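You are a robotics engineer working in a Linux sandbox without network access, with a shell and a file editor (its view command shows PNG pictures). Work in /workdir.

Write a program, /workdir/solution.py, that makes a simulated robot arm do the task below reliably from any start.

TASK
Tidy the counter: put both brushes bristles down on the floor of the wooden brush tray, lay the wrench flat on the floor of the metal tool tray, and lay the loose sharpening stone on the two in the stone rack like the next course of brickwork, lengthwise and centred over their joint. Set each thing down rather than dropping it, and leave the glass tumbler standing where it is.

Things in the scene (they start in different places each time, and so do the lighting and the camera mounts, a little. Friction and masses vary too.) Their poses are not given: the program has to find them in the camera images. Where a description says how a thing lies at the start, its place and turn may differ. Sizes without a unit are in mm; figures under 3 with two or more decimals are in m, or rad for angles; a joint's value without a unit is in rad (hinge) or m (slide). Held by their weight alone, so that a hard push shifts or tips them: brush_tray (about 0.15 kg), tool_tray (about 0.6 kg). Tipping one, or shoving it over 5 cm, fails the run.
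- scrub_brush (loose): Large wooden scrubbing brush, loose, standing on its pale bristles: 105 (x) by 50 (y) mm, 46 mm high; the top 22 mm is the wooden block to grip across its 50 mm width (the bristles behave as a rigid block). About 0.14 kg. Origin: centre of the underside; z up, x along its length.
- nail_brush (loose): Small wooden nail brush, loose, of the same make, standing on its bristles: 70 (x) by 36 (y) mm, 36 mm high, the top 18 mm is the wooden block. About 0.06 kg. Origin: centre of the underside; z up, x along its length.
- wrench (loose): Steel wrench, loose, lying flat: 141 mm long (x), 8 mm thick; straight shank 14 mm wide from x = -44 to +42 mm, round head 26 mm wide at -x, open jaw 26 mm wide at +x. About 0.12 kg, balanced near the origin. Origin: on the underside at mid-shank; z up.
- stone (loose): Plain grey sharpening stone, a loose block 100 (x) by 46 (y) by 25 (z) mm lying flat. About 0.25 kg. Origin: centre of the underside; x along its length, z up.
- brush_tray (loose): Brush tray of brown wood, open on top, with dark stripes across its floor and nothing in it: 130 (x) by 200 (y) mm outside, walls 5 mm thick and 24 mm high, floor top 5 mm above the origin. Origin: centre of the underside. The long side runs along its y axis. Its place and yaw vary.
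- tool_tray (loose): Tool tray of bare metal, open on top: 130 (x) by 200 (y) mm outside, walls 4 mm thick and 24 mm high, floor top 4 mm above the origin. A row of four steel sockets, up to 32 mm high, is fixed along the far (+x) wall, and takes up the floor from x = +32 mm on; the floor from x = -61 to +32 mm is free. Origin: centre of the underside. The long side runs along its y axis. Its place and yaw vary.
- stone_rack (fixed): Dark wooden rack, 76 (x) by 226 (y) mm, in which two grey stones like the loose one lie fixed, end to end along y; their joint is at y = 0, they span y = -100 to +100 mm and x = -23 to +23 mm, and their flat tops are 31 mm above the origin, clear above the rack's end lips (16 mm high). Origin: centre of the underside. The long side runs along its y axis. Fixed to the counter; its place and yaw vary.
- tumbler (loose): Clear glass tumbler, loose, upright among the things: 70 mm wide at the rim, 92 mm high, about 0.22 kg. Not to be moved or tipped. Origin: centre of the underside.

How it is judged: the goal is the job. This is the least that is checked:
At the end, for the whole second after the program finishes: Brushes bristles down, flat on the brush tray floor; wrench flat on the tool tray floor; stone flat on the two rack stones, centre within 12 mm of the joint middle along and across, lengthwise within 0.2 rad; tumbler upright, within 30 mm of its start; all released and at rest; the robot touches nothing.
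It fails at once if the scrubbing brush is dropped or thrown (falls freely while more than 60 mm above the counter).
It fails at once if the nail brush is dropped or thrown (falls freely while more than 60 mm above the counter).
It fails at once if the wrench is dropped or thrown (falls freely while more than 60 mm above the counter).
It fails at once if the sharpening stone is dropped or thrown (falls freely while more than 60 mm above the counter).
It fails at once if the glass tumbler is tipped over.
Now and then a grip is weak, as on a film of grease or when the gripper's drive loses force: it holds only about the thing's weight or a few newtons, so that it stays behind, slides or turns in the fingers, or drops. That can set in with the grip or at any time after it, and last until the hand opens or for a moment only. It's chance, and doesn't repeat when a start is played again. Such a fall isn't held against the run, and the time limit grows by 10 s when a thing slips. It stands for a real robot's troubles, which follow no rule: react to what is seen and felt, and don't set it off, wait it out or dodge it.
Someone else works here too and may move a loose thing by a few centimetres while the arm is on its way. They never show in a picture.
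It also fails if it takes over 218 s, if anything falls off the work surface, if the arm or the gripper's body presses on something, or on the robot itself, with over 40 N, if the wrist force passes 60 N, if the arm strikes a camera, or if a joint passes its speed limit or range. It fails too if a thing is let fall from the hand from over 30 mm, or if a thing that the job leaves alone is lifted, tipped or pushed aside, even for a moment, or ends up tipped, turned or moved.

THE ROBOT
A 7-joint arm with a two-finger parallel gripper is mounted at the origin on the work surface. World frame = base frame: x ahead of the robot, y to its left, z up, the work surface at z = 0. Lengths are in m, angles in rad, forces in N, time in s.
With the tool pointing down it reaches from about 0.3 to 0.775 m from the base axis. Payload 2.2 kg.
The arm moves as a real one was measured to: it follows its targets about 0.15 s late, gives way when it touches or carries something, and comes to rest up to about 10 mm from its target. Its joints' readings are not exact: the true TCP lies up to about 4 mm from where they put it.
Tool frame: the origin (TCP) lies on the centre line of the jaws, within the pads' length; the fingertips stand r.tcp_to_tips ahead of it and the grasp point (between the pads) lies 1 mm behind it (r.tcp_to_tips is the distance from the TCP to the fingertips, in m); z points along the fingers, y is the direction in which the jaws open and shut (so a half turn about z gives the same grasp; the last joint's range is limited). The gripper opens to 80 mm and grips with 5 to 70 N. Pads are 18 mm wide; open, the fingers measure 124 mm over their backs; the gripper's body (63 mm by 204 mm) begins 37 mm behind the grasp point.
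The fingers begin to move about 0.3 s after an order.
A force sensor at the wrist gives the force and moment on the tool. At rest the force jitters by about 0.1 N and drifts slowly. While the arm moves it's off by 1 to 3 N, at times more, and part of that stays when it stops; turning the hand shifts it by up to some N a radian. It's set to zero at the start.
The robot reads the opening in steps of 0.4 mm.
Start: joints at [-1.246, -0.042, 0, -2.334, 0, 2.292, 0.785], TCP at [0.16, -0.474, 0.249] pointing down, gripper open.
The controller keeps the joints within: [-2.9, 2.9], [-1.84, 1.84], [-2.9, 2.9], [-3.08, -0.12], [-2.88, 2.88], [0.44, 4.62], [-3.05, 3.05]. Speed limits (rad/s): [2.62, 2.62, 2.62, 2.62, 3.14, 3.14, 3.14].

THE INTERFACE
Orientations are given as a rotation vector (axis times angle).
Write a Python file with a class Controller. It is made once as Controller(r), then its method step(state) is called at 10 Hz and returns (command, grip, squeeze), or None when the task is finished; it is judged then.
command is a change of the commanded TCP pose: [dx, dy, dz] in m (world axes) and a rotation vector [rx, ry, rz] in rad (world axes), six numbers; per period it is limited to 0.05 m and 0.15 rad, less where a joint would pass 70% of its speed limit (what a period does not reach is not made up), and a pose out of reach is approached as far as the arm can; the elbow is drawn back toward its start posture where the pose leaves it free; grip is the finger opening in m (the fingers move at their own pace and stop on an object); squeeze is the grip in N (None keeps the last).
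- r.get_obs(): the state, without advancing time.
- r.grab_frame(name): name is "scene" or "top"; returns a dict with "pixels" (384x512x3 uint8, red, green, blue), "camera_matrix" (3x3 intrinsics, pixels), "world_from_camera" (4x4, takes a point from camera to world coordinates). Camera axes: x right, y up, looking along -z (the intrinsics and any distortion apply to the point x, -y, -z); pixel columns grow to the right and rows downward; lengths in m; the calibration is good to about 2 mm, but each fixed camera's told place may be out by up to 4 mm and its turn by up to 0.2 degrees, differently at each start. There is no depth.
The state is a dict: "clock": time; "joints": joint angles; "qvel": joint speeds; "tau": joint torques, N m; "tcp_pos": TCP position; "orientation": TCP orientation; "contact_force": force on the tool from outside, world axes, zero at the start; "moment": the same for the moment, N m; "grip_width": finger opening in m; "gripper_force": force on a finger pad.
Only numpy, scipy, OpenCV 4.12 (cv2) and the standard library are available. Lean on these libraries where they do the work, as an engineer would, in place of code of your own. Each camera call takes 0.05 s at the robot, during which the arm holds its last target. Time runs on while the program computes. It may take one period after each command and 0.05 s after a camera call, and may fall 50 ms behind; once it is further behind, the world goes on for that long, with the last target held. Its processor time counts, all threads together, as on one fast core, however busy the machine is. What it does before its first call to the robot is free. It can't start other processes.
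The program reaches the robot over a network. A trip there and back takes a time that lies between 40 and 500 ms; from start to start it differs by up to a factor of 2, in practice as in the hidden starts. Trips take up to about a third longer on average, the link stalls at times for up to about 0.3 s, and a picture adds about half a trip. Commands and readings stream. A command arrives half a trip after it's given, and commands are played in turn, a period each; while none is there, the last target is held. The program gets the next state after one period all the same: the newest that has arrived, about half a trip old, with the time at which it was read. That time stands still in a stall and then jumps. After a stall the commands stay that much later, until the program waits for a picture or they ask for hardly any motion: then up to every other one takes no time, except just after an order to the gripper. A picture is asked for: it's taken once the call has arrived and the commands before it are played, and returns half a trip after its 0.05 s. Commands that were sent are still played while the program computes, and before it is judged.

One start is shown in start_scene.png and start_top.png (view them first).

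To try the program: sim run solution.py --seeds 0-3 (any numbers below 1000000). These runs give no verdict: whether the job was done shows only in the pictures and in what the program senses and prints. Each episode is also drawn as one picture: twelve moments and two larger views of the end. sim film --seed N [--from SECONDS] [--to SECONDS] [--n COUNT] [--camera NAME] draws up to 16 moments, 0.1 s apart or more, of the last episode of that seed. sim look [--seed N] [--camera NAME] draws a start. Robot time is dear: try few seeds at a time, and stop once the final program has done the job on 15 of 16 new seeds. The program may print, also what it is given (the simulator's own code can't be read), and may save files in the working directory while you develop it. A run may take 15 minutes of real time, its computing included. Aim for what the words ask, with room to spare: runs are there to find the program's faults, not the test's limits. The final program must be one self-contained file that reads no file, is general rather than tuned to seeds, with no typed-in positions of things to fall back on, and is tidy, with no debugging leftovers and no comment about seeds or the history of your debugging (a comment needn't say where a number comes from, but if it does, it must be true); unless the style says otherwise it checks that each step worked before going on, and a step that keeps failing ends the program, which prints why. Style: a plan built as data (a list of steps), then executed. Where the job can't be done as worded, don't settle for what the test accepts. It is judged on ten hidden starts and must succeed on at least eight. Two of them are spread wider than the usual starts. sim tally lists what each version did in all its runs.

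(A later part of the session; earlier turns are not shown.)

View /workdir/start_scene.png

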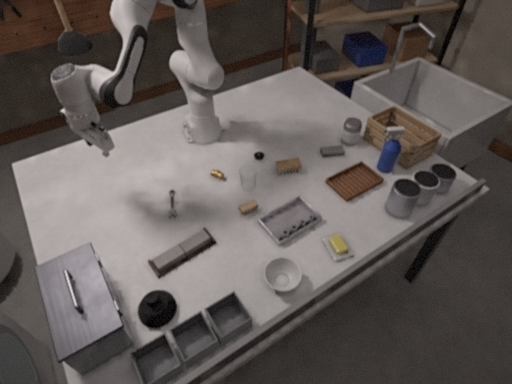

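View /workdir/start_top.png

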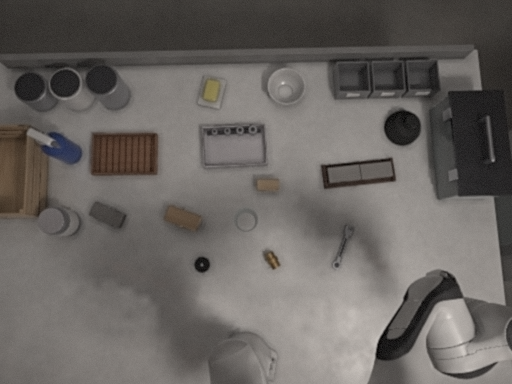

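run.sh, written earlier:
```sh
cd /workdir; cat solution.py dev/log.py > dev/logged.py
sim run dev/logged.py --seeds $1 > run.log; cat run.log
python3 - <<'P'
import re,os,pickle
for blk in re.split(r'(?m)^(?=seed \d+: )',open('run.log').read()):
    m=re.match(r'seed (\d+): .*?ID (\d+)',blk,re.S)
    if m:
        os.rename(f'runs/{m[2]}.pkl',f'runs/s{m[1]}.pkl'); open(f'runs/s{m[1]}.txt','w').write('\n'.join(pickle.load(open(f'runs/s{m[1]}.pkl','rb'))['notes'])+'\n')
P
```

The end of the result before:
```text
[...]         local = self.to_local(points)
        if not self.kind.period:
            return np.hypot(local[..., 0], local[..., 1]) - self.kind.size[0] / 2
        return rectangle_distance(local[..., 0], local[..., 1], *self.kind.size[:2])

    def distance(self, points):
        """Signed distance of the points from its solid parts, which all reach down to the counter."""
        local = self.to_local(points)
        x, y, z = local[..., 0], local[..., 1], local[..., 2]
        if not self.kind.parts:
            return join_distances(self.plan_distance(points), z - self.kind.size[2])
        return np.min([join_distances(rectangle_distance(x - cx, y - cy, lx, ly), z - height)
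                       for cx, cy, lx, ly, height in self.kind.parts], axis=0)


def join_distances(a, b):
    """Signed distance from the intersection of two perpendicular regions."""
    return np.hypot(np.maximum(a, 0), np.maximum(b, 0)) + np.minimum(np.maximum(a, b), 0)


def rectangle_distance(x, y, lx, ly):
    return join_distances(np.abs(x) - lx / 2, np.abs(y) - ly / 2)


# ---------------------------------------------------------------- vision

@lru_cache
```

```bash
cd /workdir; PYTHONPATH=dev python3 - <<'E'
from ed import *
rep('''            fits = search(views, name, self.free_places(name, self.others()), yaws, rate, 5 if kind.period else 10)''','''            tries = 10 if name == "wrench" or not kind.period else 5  # these have the most look-alikes
            fits = search(views, name, self.free_places(name, self.others()), yaws, rate, tries)''')
rep('"""Points on the lower and upper rims of its bounding box."""','"""The corners of its bounding box, and points round the box\'s foot."""')
save()
E
cat > dev/fin.sh <<'E'
cd /workdir; sim run solution.py --seeds $1-$2 | tee -a final.log | grep -v -e 'set down$' -e printed -e drawn
python3 - $(seq $1 $2) <<'P'
import sys,glob,cv2,numpy as np
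im=[]
for s in sys.argv[1:]:
    f=cv2.imread(max(glob.glob(f'pics/film_*_{s}.png'),key=lambda f:int(f.split('_')[1])))
    a=cv2.resize(f[675+70:675+340,50:550],None,fx=1.8,fy=1.8,interpolation=cv2.INTER_CUBIC); b=cv2.resize(f[675+110:675+353,730:1150],None,fx=2,fy=2,interpolation=cv2.INTER_CUBIC)
    cv2.putText(a,s,(5,20),0,.7,(0,255,255)); im.append(np.hstack([a,b]))
cv2.imwrite('e.png',np.vstack(im))
P
E
md5sum solution.py; bash dev/fin.sh 200 203
```

View /workdir/e.png

```text
e2def18f4a83cc127240a9cd72fb6e53  solution.py
seed 200: ran (110.25 s, 7.42 s of it while the program computed)
  peaks (forces smoothed over 0.04 s; joint_speed as a share of its limit): {'wrist_N': 11.89, 'joint_speed': 0.34}
    [107.9 s] done; the stone is seen 4 mm along and -0 mm across from the joint
seed 201: ran (133.97 s, 7.52 s of it while the program computed)
  peaks (forces smoothed over 0.04 s; joint_speed as a share of its limit): {'wrist_N': 18.77, 'joint_speed': 0.43}
    [ 91.9 s] stone slid clear of its neighbours
    [131.7 s] done; the stone is seen 3 mm along and -0 mm across from the joint
seed 202: ran (108.62 s, 6.28 s of it while the program computed)
  peaks (forces smoothed over 0.04 s; joint_speed as a share of its limit): {'wrist_N': 11.74, 'joint_speed': 0.35}
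    [ 17.9 s] wrench: the grip is weak or empty, gripping again
    [106.8 s] done; the stone is seen -2 mm along and -1 mm across from the joint
seed 203: ran (115.41 s, 9.66 s of it while the program computed)
  peaks (forces smoothed over 0.04 s; joint_speed as a share of its limit): {'wrist_N': 18.8, 'joint_speed': 0.38}; upsets: ['scrub_brush was moved 23 mm at 60.6 s']
    [ 61.6 s] scrub_brush: moved meanwhile: scrub_brush
    [113.2 s] done; the stone is seen -1 mm along and 3 mm across from the joint
4 run
```

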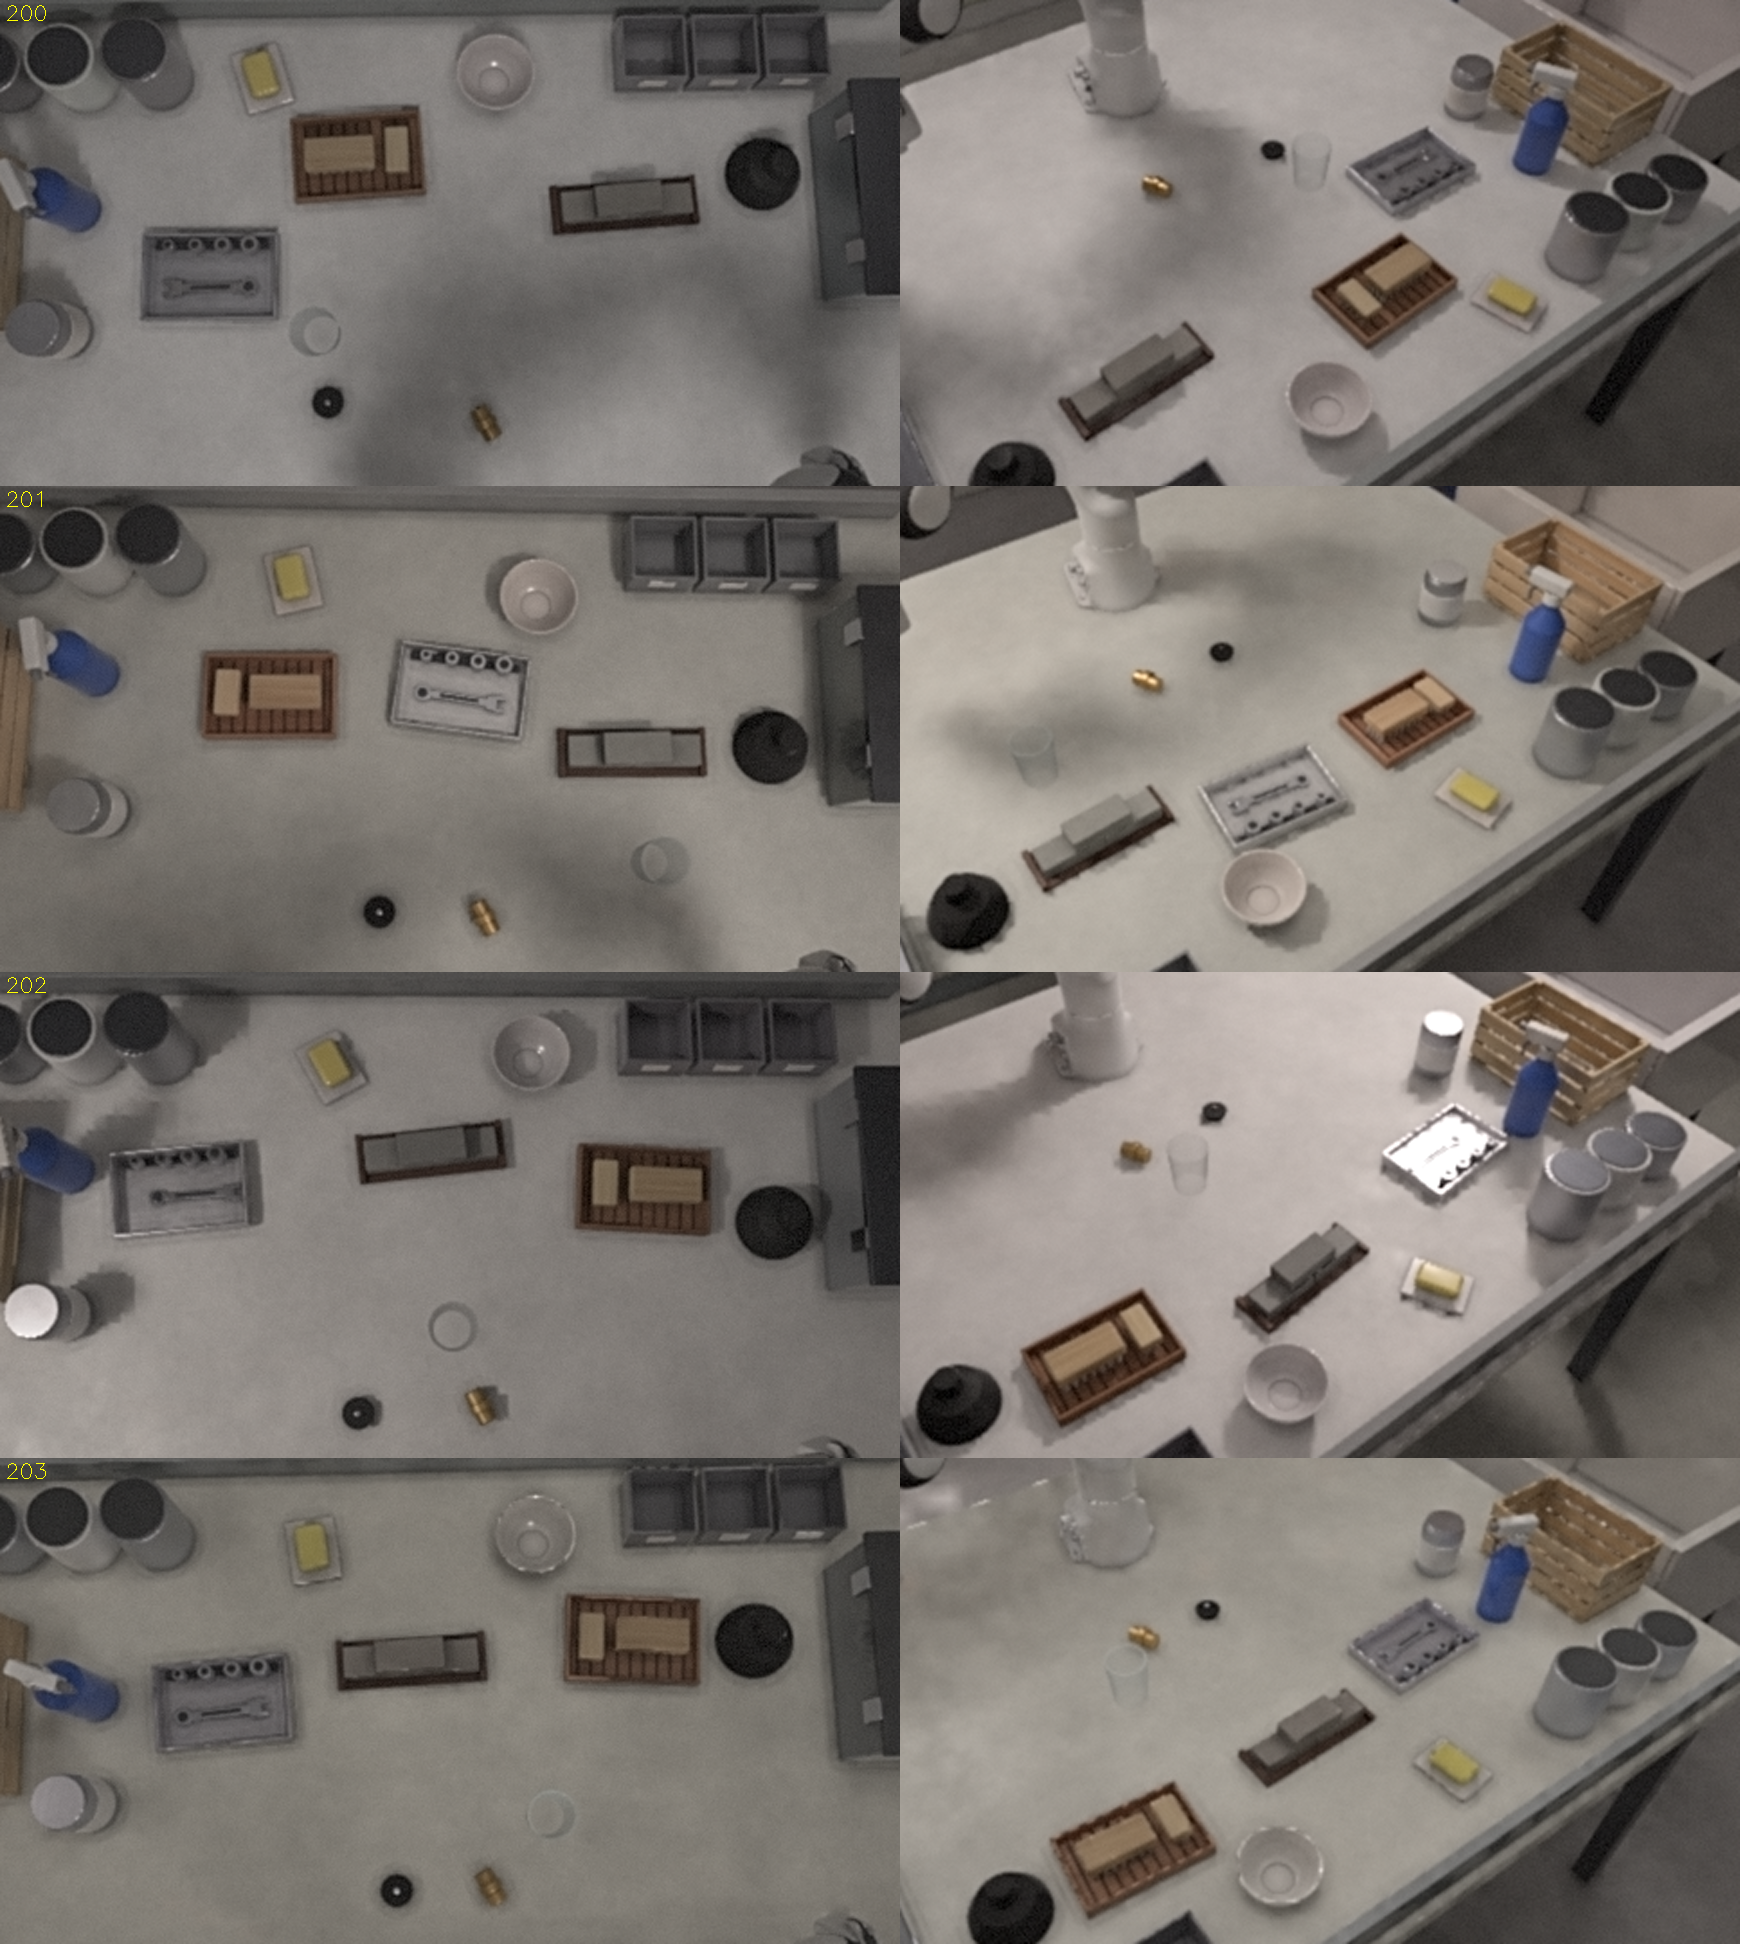

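```bash
cd /workdir && md5sum solution.py && cat dev/fin.sh && bash dev/fin.sh 204 207
```

```text
e2def18f4a83cc127240a9cd72fb6e53  solution.py
cd /workdir; sim run solution.py --seeds $1-$2 | tee -a final.log | grep -v -e 'set down$' -e printed -e drawn
python3 - $(seq $1 $2) <<'P'
import sys,glob,cv2,numpy as np
im=[]
for s in sys.argv[1:]:
    f=cv2.imread(max(glob.glob(f'pics/film_*_{s}.png'),key=lambda f:int(f.split('_')[1])))
    a=cv2.resize(f[675+70:675+340,50:550],None,fx=1.8,fy=1.8,interpolation=cv2.INTER_CUBIC); b=cv2.resize(f[675+110:675+353,730:1150],None,fx=2,fy=2,interpolation=cv2.INTER_CUBIC)
    cv2.putText(a,s,(5,20),0,.7,(0,255,255)); im.append(np.hstack([a,b]))
cv2.imwrite('e.png',np.vstack(im))
P
seed 204: ran (108.45 s, 6.36 s of it while the program computed)
  peaks (forces smoothed over 0.04 s; joint_speed as a share of its limit): {'wrist_N': 13.08, 'joint_speed': 0.36}
    [ 16.7 s] wrench: the grip is weak or empty, gripping again
    [106.3 s] done; the stone is seen -3 mm along and 2 mm across from the joint
seed 205: ran (104.07 s, 10.25 s of it while the program computed)
  peaks (forces smoothed over 0.04 s; joint_speed as a share of its limit): {'wrist_N': 12.23, 'joint_speed': 0.42}; upsets: ['scrub_brush was moved 21 mm at 21.1 s']
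    [ 52.9 s] scrub_brush: moved meanwhile: scrub_brush
    [102.1 s] done; the stone is seen -1 mm along and 3 mm across from the joint
seed 206: ran (117.88 s, 7.58 s of it while the program computed)
  peaks (forces smoothed over 0.04 s; joint_speed as a share of its limit): {'wrist_N': 17.73, 'joint_speed': 0.43}; upsets: ['scrub_brush was moved 22 mm at 10.4 s']
    [ 38.1 s] nail_brush: moved meanwhile: scrub_brush
    [ 95.0 s] stone: the grip is weak or empty, gripping again
    [115.7 s] done; the stone is seen -1 mm along and -1 mm across from the joint
seed 207: ran (125.44 s, 11.97 s of it while the program computed)
  peaks (forces smoothed over 0.04 s; joint_speed as a share of its limit): {'wrist_N': 14.78, 'joint_speed': 0.33}; upsets: ['scrub_brush was moved 16 mm at 12.8 s']
    [ 63.9 s] scrub_brush: moved meanwhile: scrub_brush
    [123.3 s] done; the stone is seen -2 mm along and 1 mm across from the joint
4 run
```

View /workdir/e.png

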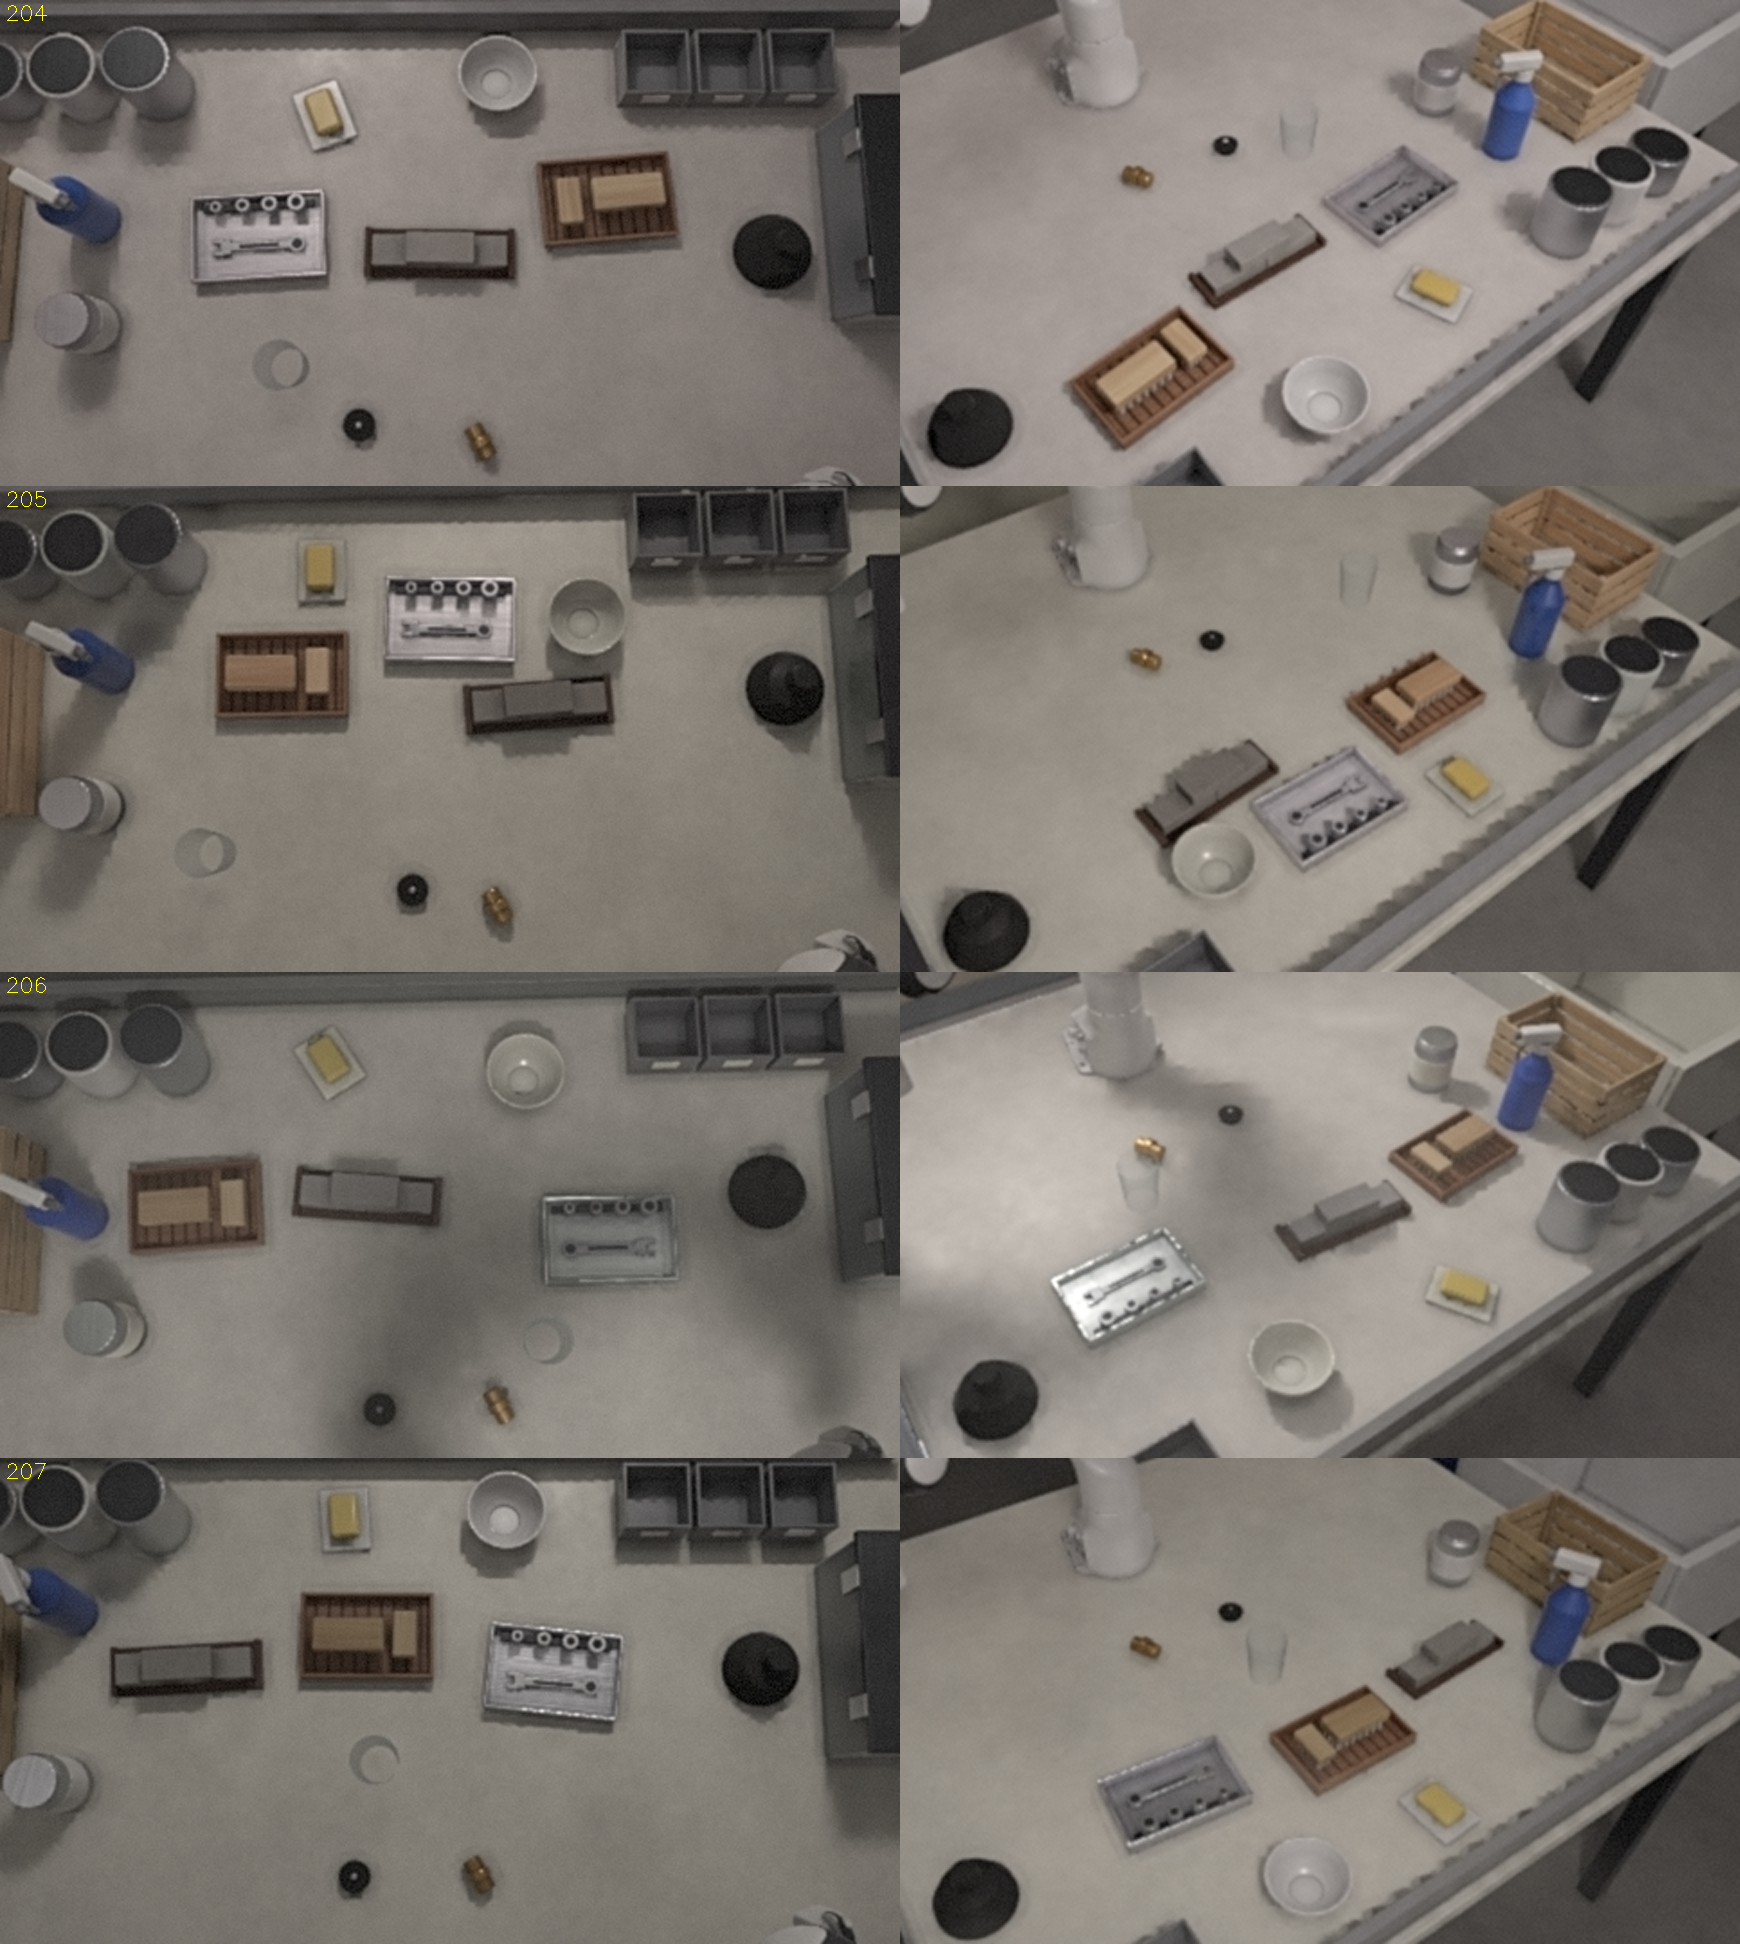

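```bash
cd /workdir && bash dev/fin.sh 208 211
```

View /workdir/e.png

```text
seed 208: ran (84.92 s, 9.32 s of it while the program computed)
  peaks (forces smoothed over 0.04 s; joint_speed as a share of its limit): {'wrist_N': 14.4, 'joint_speed': 0.42}
    [ 81.0 s] giving up: there is no room to grip or set down: stone
seed 209: ran (118.36 s, 8.71 s of it while the program computed)
  peaks (forces smoothed over 0.04 s; joint_speed as a share of its limit): {'wrist_N': 14.84, 'joint_speed': 0.41}
    [116.2 s] done; the stone is seen 4 mm along and 4 mm across from the joint
seed 210: ran (112.58 s, 9.19 s of it while the program computed)
  peaks (forces smoothed over 0.04 s; joint_speed as a share of its limit): {'wrist_N': 20.92, 'joint_speed': 0.38}; upsets: ['scrub_brush was moved 23 mm at 10.7 s']
    [ 36.2 s] nail_brush: moved meanwhile: scrub_brush
    [110.4 s] done; the stone is seen 0 mm along and 3 mm across from the joint
seed 211: ran (114.87 s, 7.65 s of it while the program computed)
  peaks (forces smoothed over 0.04 s; joint_speed as a share of its limit): {'wrist_N': 14.51, 'joint_speed': 0.43}; upsets: ['scrub_brush was moved 22 mm at 8.9 s']
    [ 10.0 s] wrench: moved meanwhile: scrub_brush
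    [112.8 s] done; the stone is seen 3 mm along and -1 mm across from the joint
4 run
```

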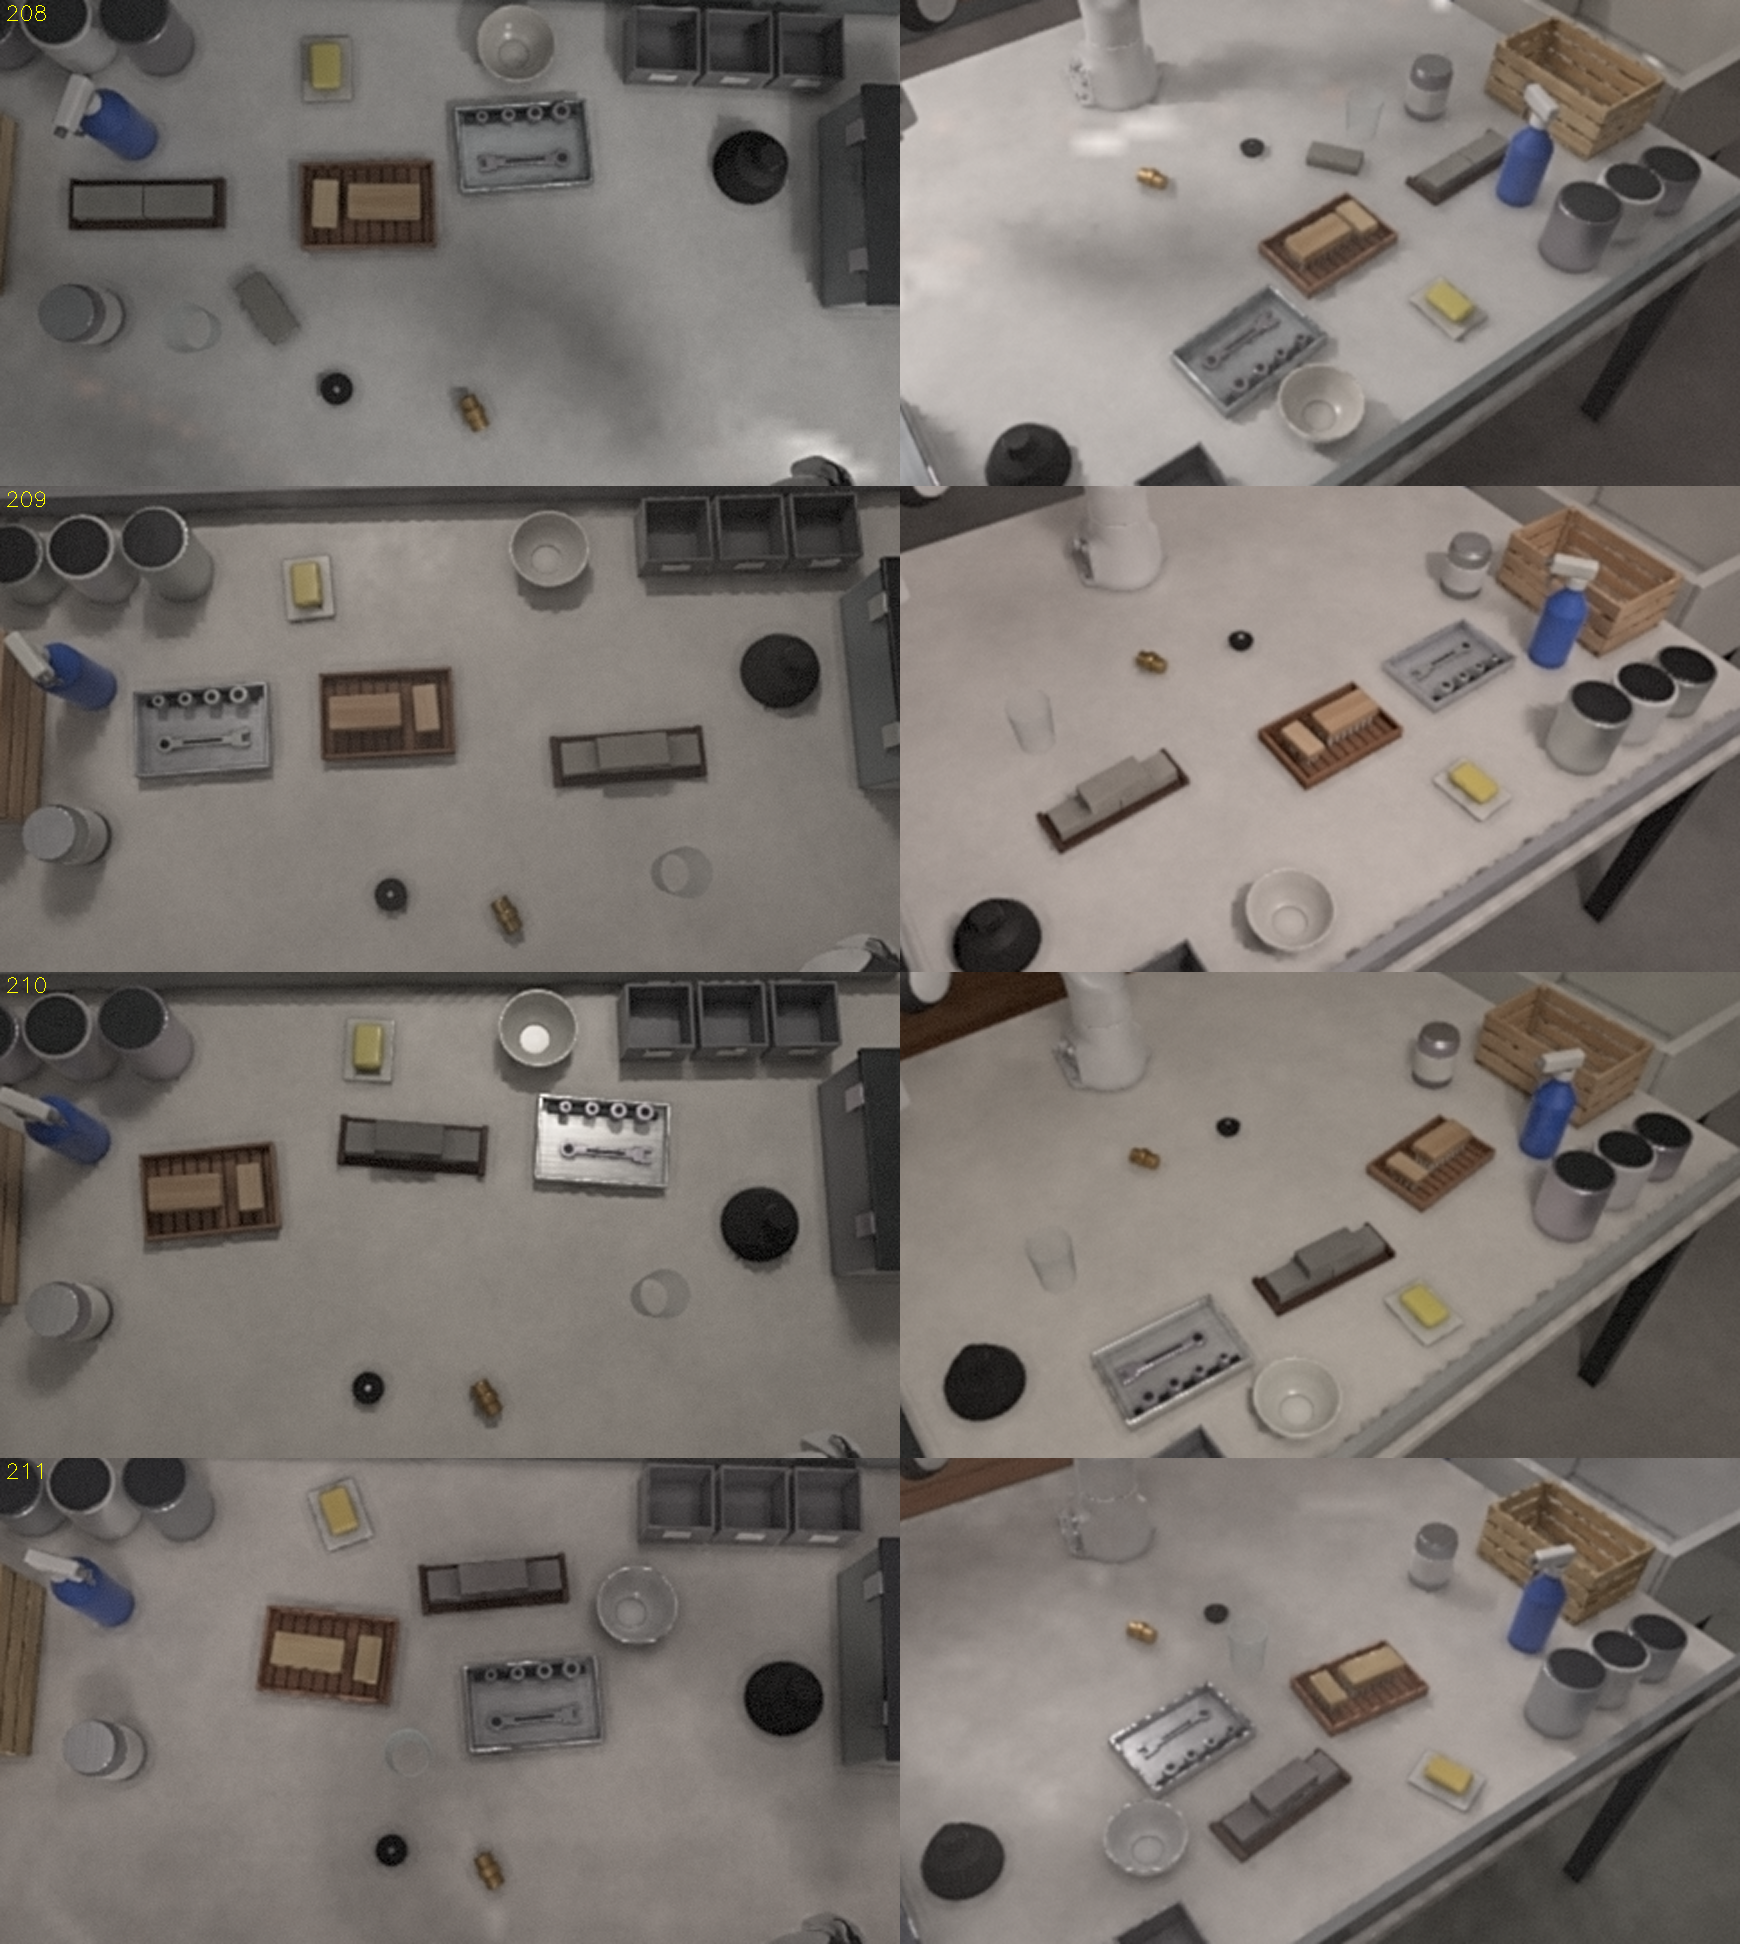

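```bash
cd /workdir && grep -n "^def \|^class \|    def " solution.py && cat dev/t3.py && cat dev/run.sh && ls dev runs | head -120
```

```bash
cd /workdir && sed -n 1,190p solution.py
```

```text
21:def rot_z(angle):
26:def ramp(x, low, high):
30:def wrap_half(angle):
35:def up(height):
39:def lattice(xs, ys, zs):
43:def square(centre, reach, count):
55:def line(a, b, weight=1.0):
66:def ring(radius, z, x=0.0, y=0.0, start=0.0, span=2 * np.pi):
74:def corners(lx, ly, z):
78:def rectangle(lx, ly, z, weight=1.0):
83:def box(eye, lx, ly, z0, z1, weight=1.0):
98:def cone(eye, r0, z0, r1, z1, transparent=False):
107:def wrench_outline(_eye):
116:def tray_outline(eye):
120:def rack_outline(eye):
125:def area(lx, ly, z):
129:def border(lx, ly, z):
133:def tray_walls(thickness):
139:class Kind:
150:def brush(lx, ly, height, block):
210:class Thing:
217:    def kind(self):
220:    def to_world(self, points):
223:    def to_local(self, points):
226:    def hull(self):
232:    def plan_distance(self, points):
239:    def distance(self, points):
249:def join_distances(a, b):
254:def rectangle_distance(x, y, lx, ly):
261:def outline_band(name):
269:class View:
272:    def __init__(self, frames):
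308:    def structure_tensor(channel):
313:    def edges(self, kind, coarse):
325:    def project(self, points):
329:    def pixel_maps(self, places, offsets):
335:    def hide(self, points):
339:    def sample(self, name, places, yaw):
345:    def likeness(self, portrait, name, places, yaw):
352:    def match(self, kind, places, yaw, coarse=False):
377:def score(views, kind, places, yaw, coarse=False):
382:def visible_share(views, thing):
386:def refine(views, thing, reach=0.007):
398:def search(views, name, places, yaws, rate, tries):
410:def yaw_grid(kind, middle, span):
417:def overlap(thing, others):
423:def floor_margin(thing, tray):
430:def gap_between(a, b):
437:class Scene:
440:    def __init__(self):
446:    def __getitem__(self, name):
449:    def others(self, *names):
452:    def imagine(self, thing):
458:    def discover(self, views):
460:        def rate(kind, places, yaw):
476:    def free_places(name, avoid):
484:    def shift_cameras(self, shifts):
489:    def align_cameras(self):
498:    def align_with_arm(self, released):
512:    def take_portraits(self, views):
516:    def track(self, view, name):
520:        def best(thing, reach, count, turns):
538:    def newcomers(self, views, name, places, yaws, tries):
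540:        def rate(kind, places, yaw):
547:    def refit(self, views, name):
559:    def recover(self, views, name):
579:    def in_place(self, name):
603:def link_frames(joints):
613:def link_capsules(joints):
622:def hand_rotation(pose):
627:def rotation_between(a, b):
631:def roll_joint(pose):
636:def solve_joints(pose):
651:def hand_shells(opening):
661:def hand_points(pose, opening):
665:def hide_robot(view, state):
678:class StepFailed(Exception):
682:class PlanOutdated(Exception):
686:class GiveUp(Exception):
708:def narrowest(name):
713:class Grasp:
721:    def hand(self, thing):
726:    def for_release(self):
730:    def held(self, name, hand):
736:def clearances(points, obstacles):
744:def tightness(gap):
748:def cost_of(option):
752:def feasible(options):
757:def hand_cost(grasp, thing, obstacles):
761:def strain(pose):
772:def reachable(pose, obstacles):
782:def grasp_options(thing, obstacles):
802:def seat_options(scene, name):
824:def best_setting(grasp, start, seats, obstacles):
847:def plan_transfer(scene, name, hand):
866:def plan_push(scene, name, hand):
899:def at_height(pose, z):
903:def arc(start, end, bulge, count=25):
913:def plan_route(start, end, heights, obstacles, body):
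934:def approach_steps(thing, pose, opening):
944:def transfer_steps(thing, transfer):
958:def push_steps(thing, push):
966:def plan_next(scene, pending, hand):
998:class Arm:
1001:    def __init__(self, state):
1013:    def pose(self):
1018:    def lift_force(self):
1021:    def error(self):
1025:    def steady(self):
1031:    def command(self, aim, trim=True):
1056:    def caught_up(self, state):
1062:    def wait(self, periods, trim=False):
1066:    def follow(self, path, speed, check=None, trim=True):
1085:    def settle(self, tolerance, check=None):
1096:    def touch_down(self, lowest):
1108:class Controller:
1109:    def __init__(self, robot):
1120:    def step(self, state):
1127:    def report(self, message):
1132:    def run(self):
1161:    def next_plan(self, surveyed):
1184:    def look(self, both=False):
1197:    def discover(self):
1205:    def survey(self):
1220:    def confirm_scene(self, name):
1232:    def confirm_goal(self):
1249:    def confirm_placed(self, name):
1260:    def set_opening(self, opening):
1264:    def rise(self):
1267:    def travel(self, end):
1279:    def force_guard(self):
1283:        def check():
1288:    def lower(self, pose):
1292:    def reach(self, pose):
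1299:    def reach_surface(self, pose):
1306:    def push(self, push):
1310:        def check():
1322:    def grip(self, name, transfer):
1334:    def close_fingers(self):
1346:    def check_hold(self):
1353:    def carry(self):
1364:    def set_down(self):
1371:        def check():
1381:    def release(self):
1394:    def open_fingers(self, opening):
1402:    def let_go(self):
import sys,pickle,time; sys.path.insert(0,'.')
from solution import *
from multiprocessing import Pool
D=pickle.load(open(sys.argv[1] if len(sys.argv)>1 else 'det.pkl','rb'))
def go(s):
    c=Controller(None); c.scene.things={n:Thing(n,*v) for n,v in D[s].items()}
    class A: state={'clock':0}; aim=np.array([.16,-.474,.249,-1.246,0])
    c.arm=A; out=f'{s:2d}'
    for i in range(7):
        t=time.process_time()
        try: n,pl=c.next_plan(True)
        except GiveUp as e: out+=' GIVEUP '+str(e); break
        if not pl: break
        if any(p.action=='push' for p in pl):
            pu=pl[-2].args[0]; out+=f' | PUSH {n} k{pu.cost:.1f} d{1e3*gap_between(pu.goal,c.scene[n]):.0f} ({time.process_time()-t:.1f}s)'; c.scene.things[n]=pu.goal; A.aim=pu.end; continue
        tr=[p for p in pl if p.action=='grip'][0].args[1]; g=tr.grasp; ob=c.scene.others(n)
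        a,b=g.hand(c.scene[n]),g.hand(tr.goal); t1=time.process_time()
        lowest = max(0.05, tr.goal.pos[2] + 0.03)
        body=lambda pose: np.vstack([hand_points(pose, g.width), g.held(n, pose).hull()])
        path=plan_route(a,b,lowest+g.height+np.array([0,.015,.03,.05,.08]),ob,body)
        out+=f" | {n[:5]} c{tr.cost:.1f} s{g.offset*1e3:.0f} t{g.tilt:.1f} gap {1e3*min(clearances(hand_points(a,g.opening),ob)+[.05]):.0f},{1e3*min(clearances(hand_points(b,g.opening),ob)+[.05]):.0f} h{1e3*(path[0,2]-g.height):.0f} ({t1-t:.1f},{time.process_time()-t1:.1f}s)"
        c.scene.things[n]=tr.goal; A.aim=b
    return out
if __name__=='__main__':
    for r in Pool(4).map(go,range(len(D))): print(r)
cd /workdir; cat solution.py dev/log.py > dev/logged.py
sim run dev/logged.py --seeds $1 > run.log; cat run.log
python3 - <<'P'
import re,os,pickle
for blk in re.split(r'(?m)^(?=seed \d+: )',open('run.log').read()):
    m=re.match(r'seed (\d+): .*?ID (\d+)',blk,re.S)
    if m:
        os.rename(f'runs/{m[2]}.pkl',f'runs/s{m[1]}.pkl'); open(f'runs/s{m[1]}.txt','w').write('\n'.join(pickle.load(open(f'runs/s{m[1]}.pkl','rb'))['notes'])+'\n')
P
dev:
bad.py
cap.py
crops.py
ed.py
exp.py
fin.sh
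log.py
logged.py
p1.py
rect.py
run.sh
runbad.sh
sum.sh
synth.py
t1.py
t2.py
t3.py
t4.py
t5.py
t6.py
tr.py
vis.py

runs:
s0.pkl
s0.txt
s1.pkl
s1.txt
s10.pkl
s10.txt
s100.pkl
s100.txt
s101.pkl
s101.txt
s102.pkl
s102.txt
s103.pkl
s103.txt
s11.pkl
s11.txt
s12.pkl
s12.txt
s17.pkl
s17.txt
s2.pkl
s2.txt
s22.pkl
s22.txt
s3.pkl
s3.txt
s4.pkl
s4.txt
```

```text
"""Tidy the counter: brushes into the brush tray, wrench into the tool tray, stone onto the rack.

Things are found by fitting wire models to both cameras. For each thing the planner picks a grasp
and a route that clear the surroundings and writes them down as a list of steps. The controller
executes the list; a step that fails its check leads to a fresh look and a fresh list.
Lengths are in m, angles in rad, forces in N.
"""
from collections import Counter, deque, namedtuple
from contextlib import suppress
from dataclasses import dataclass, replace
from functools import lru_cache
from itertools import product

import cv2
import numpy as np
from scipy.spatial.transform import Rotation

cv2.setNumThreads(1)


def rot_z(angle):
    c, s = np.cos(angle), np.sin(angle)
    return np.array([[c, -s, 0], [s, c, 0], [0, 0, 1.0]])


def ramp(x, low, high):
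    return np.clip((x - low) / (high - low), 0, 1)


def wrap_half(angle):
    """The angle modulo a half turn, nearest to zero."""
    return (angle + np.pi / 2) % np.pi - np.pi / 2


def up(height):
    return np.array([0, 0, height])


def lattice(xs, ys, zs):
    return np.stack(np.meshgrid(xs, ys, zs), axis=-1).reshape(-1, 3).astype(float)


def square(centre, reach, count):
    steps = np.linspace(-reach, reach, count)
    return centre + lattice(steps, steps, [0])


# ---------------------------------------------------------------- models of the things
# An outline is a list of arrays whose rows are (point, tangent, weight) in the thing's own frame.
# It depends on the eye, the camera's place in that frame.

EDGE_SPACING = 0.007


def line(a, b, weight=1.0):
    a, b = np.asarray(a, float), np.asarray(b, float)
    length = np.linalg.norm(b - a)
    n = max(1, round(length / EDGE_SPACING))
    rows = np.empty((n, 7))
    rows[:, :3] = a + (np.arange(n)[:, None] + 0.5) / n * (b - a)
    rows[:, 3:6] = (b - a) / length
    rows[:, 6] = weight * length / n
    return rows


def ring(radius, z, x=0.0, y=0.0, start=0.0, span=2 * np.pi):
    n = max(6, round(radius * span / EDGE_SPACING))
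    angles = start + span * (np.arange(n) + 0.5) / n
    c, s = np.cos(angles), np.sin(angles)
    return np.column_stack([x + radius * c, y + radius * s, np.full(n, z), -s, c, np.zeros(n),
                            np.full(n, radius * span / n)])


def corners(lx, ly, z):
    return np.array([[lx, -ly, 0], [lx, ly, 0], [-lx, ly, 0], [-lx, -ly, 0]]) / 2 + up(z)


def rectangle(lx, ly, z, weight=1.0):
    c = corners(lx, ly, z)
    return [line(c[i - 1], c[i], weight) for i in range(4)]


def box(eye, lx, ly, z0, z1, weight=1.0):
    top, foot = corners(lx, ly, z1), corners(lx, ly, z0)
    facing = [eye[0] > lx / 2, eye[1] > ly / 2, eye[0] < -lx / 2, eye[1] < -ly / 2]
    slant = np.hypot(*eye[:2]) / np.linalg.norm(eye)
    edges = []
    for i in range(4):
        j = (i + 1) % 4
        edges.append(line(top[i], top[j], weight * (0.4 if facing[i] else 1)))
        if facing[i]:
            edges.append(line(foot[i], foot[j], weight * 0.7))
        if facing[i] != facing[j]:
            edges.append(line(foot[j], top[j], weight * slant))
    return edges


def cone(eye, r0, z0, r1, z1, transparent=False):
    bearing = np.arctan2(eye[1], eye[0])
    side = np.array([-np.sin(bearing), np.cos(bearing), 0])
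    slant = np.hypot(*eye[:2]) / np.linalg.norm(eye)
    foot = ring(r0, z0) if transparent else ring(r0, z0, start=bearing - np.pi / 2, span=np.pi)
    flanks = [line(k * r0 * side + up(z0), k * r1 * side + up(z1), slant) for k in (-1, 1)]
    return [ring(r1, z1), foot] + flanks


def wrench_outline(_eye):
    edges = [ring(0.013, 0.005, x=-0.057, start=0.6, span=2 * np.pi - 1.2), ring(0.006, 0.008, x=-0.057)]
    for k in (-1, 1):
        edges += [line([-0.044, k * 0.008, 0.004], [0.042, k * 0.008, 0.004], 0.4),
                  line([-0.028, k * 0.0035, 0.008], [0.028, k * 0.0035, 0.008], 0.6),
                  line([0.047, k * 0.013, 0.005], [0.071, k * 0.013, 0.005])]
    return edges


def tray_outline(eye):
    return box(eye, 0.130, 0.200, 0, 0.024) + rectangle(0.119, 0.189, 0.022, 0.5)


def rack_outline(eye):
    joint = [line([-0.023, y, 0.031], [0.023, y, 0.031], 0.5) for y in (-0.003, 0.003)]
    return box(eye, 0.076, 0.226, 0, 0.008, 0.6) + box(eye, 0.046, 0.200, 0.008, 0.031) + joint


def area(lx, ly, z):
    return lattice(np.linspace(-lx, lx, 5) / 2, np.linspace(-ly, ly, 4) / 2, [z])


def border(lx, ly, z):
    return np.vstack(rectangle(lx, ly, z))[::3, :3]


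def tray_walls(thickness):
    return ([(k * (0.065 - thickness / 2), 0, thickness, 0.200, 0.024) for k in (-1, 1)]
            + [(0, k * (0.100 - thickness / 2), 0.130, thickness, 0.024) for k in (-1, 1)])


@dataclass(frozen=True)
class Kind:
    size: tuple               # bounding box
    outline: object           # eye -> edges
    patches: tuple            # (colour, points, gain): colours to expect or, with gain < 0, not to expect
    least: float              # lowest score that counts as a sighting
    contrast: float = 0.05    # edge strength that earns half marks
    tint: float = 0.0         # weight of colour edges next to brightness edges
    period: float = np.pi     # turn after which it looks the same; 0 if it is round
    parts: tuple = ()         # (x, y, lx, ly, height) of its solid parts, if not the whole box


def brush(lx, ly, height, block):
    top = area(lx - 0.014, ly - 0.014, height)
    shoulder = height - 0.004  # the block's outline shows a little below its top
    return Kind((lx, ly, height), lambda eye: box(eye, lx, ly, shoulder - block, shoulder),
                (("wood", top, 0.3), ("smooth", top, 0.2)), 0.7, tint=3.0)


SOCKET_BORES = np.array([[0.046, y, z] for y, z in ((-0.06, 0.032), (-0.02, 0.029), (0.02, 0.026), (0.06, 0.023))])
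SOCKET_RAIL = lattice([0.046], np.linspace(-0.08, 0.08, 5), [0.010])
GLASS_WALL = np.vstack([ring(0.031, z)[::2, :3] for z in (0.03, 0.06, 0.09)])

# In the order in which they are searched for: the most distinct first.
KINDS = {
    "stone_rack": Kind((0.076, 0.226, 0.031), rack_outline,
                       (("dark", border(0.064, 0.214, 0.01), 0.3), ("dark", area(0.025, 0.17, 0.031), -0.2)), 0.6),
    "brush_tray": Kind((0.130, 0.200, 0.024), tray_outline,
                       (("brown", border(0.118, 0.188, 0.02), 0.3), ("brown", border(0.155, 0.225, 0.015), -0.3)),
                       0.55, tint=0.7, parts=tuple(tray_walls(0.005))),
    "tool_tray": Kind((0.130, 0.200, 0.032), tray_outline,
                      (("dent", SOCKET_BORES, 0.15), ("dent", SOCKET_RAIL, 0.15)), 0.45, period=2 * np.pi,
                      parts=tuple(tray_walls(0.004) + [(0.0465, 0, 0.029, 0.19, 0.032)])),
    "cup": Kind((0.116, 0.116, 0.068), lambda eye: [ring(0.057, 0.01)],
                (("dark", area(0.07, 0.07, 0.03), 0.5),), 0.85, period=0),
    "bottle": Kind((0.09, 0.09, 0.225), lambda eye: cone(eye, 0.033, 0, 0.033, 0.115)[1:],
                   (("blue", lattice([-0.015, 0.015], [-0.015, 0.015], [0.02, 0.06, 0.1]), 0.6),), 0.8, period=0),
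    "tall_can": Kind((0.1, 0.1, 0.125), lambda eye: cone(eye, 0.048, 0, 0.048, 0.123), (), 0.37, period=0),
    "low_can": Kind((0.1, 0.1, 0.105), lambda eye: cone(eye, 0.048, 0, 0.048, 0.102), (), 0.37, period=0),
    "bowl": Kind((0.12, 0.12, 0.05), lambda eye: [ring(0.058, 0.048)],
                 (("clear", area(0.07, 0.07, 0.03), 0.2),), 0.55, contrast=0.025, period=0),
    "plug": Kind((0.05, 0.05, 0.02), lambda eye: [ring(0.023, 0.01)],
                 (("dark", area(0.025, 0.025, 0.01), 0.4),), 0.85, period=0),
    "soap": Kind((0.11, 0.08, 0.035), lambda eye: rectangle(0.066, 0.042, 0.028),
                 (("yellow", area(0.055, 0.032, 0.033), 0.5),), 0.65, tint=0.7),
    "fitting": Kind((0.06, 0.034, 0.032), lambda eye: rectangle(0.054, 0.028, 0.016),
                    (("yellow", area(0.04, 0.015, 0.02), 0.5),), 0.43, tint=0.7),
    "scrub_brush": brush(0.105, 0.050, 0.046, 0.022),
    "nail_brush": brush(0.070, 0.036, 0.036, 0.018),
    "stone": Kind((0.100, 0.046, 0.025), lambda eye: box(eye, 0.100, 0.046, 0, 0.025),
                  (("stone", area(0.086, 0.032, 0.025), 0.3),), 0.65, contrast=0.025),
    "wrench": Kind((0.141, 0.026, 0.008), wrench_outline,
                   (("dent", lattice(np.linspace(-0.024, 0.024, 7), [0], [0.008]), 0.15),
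```

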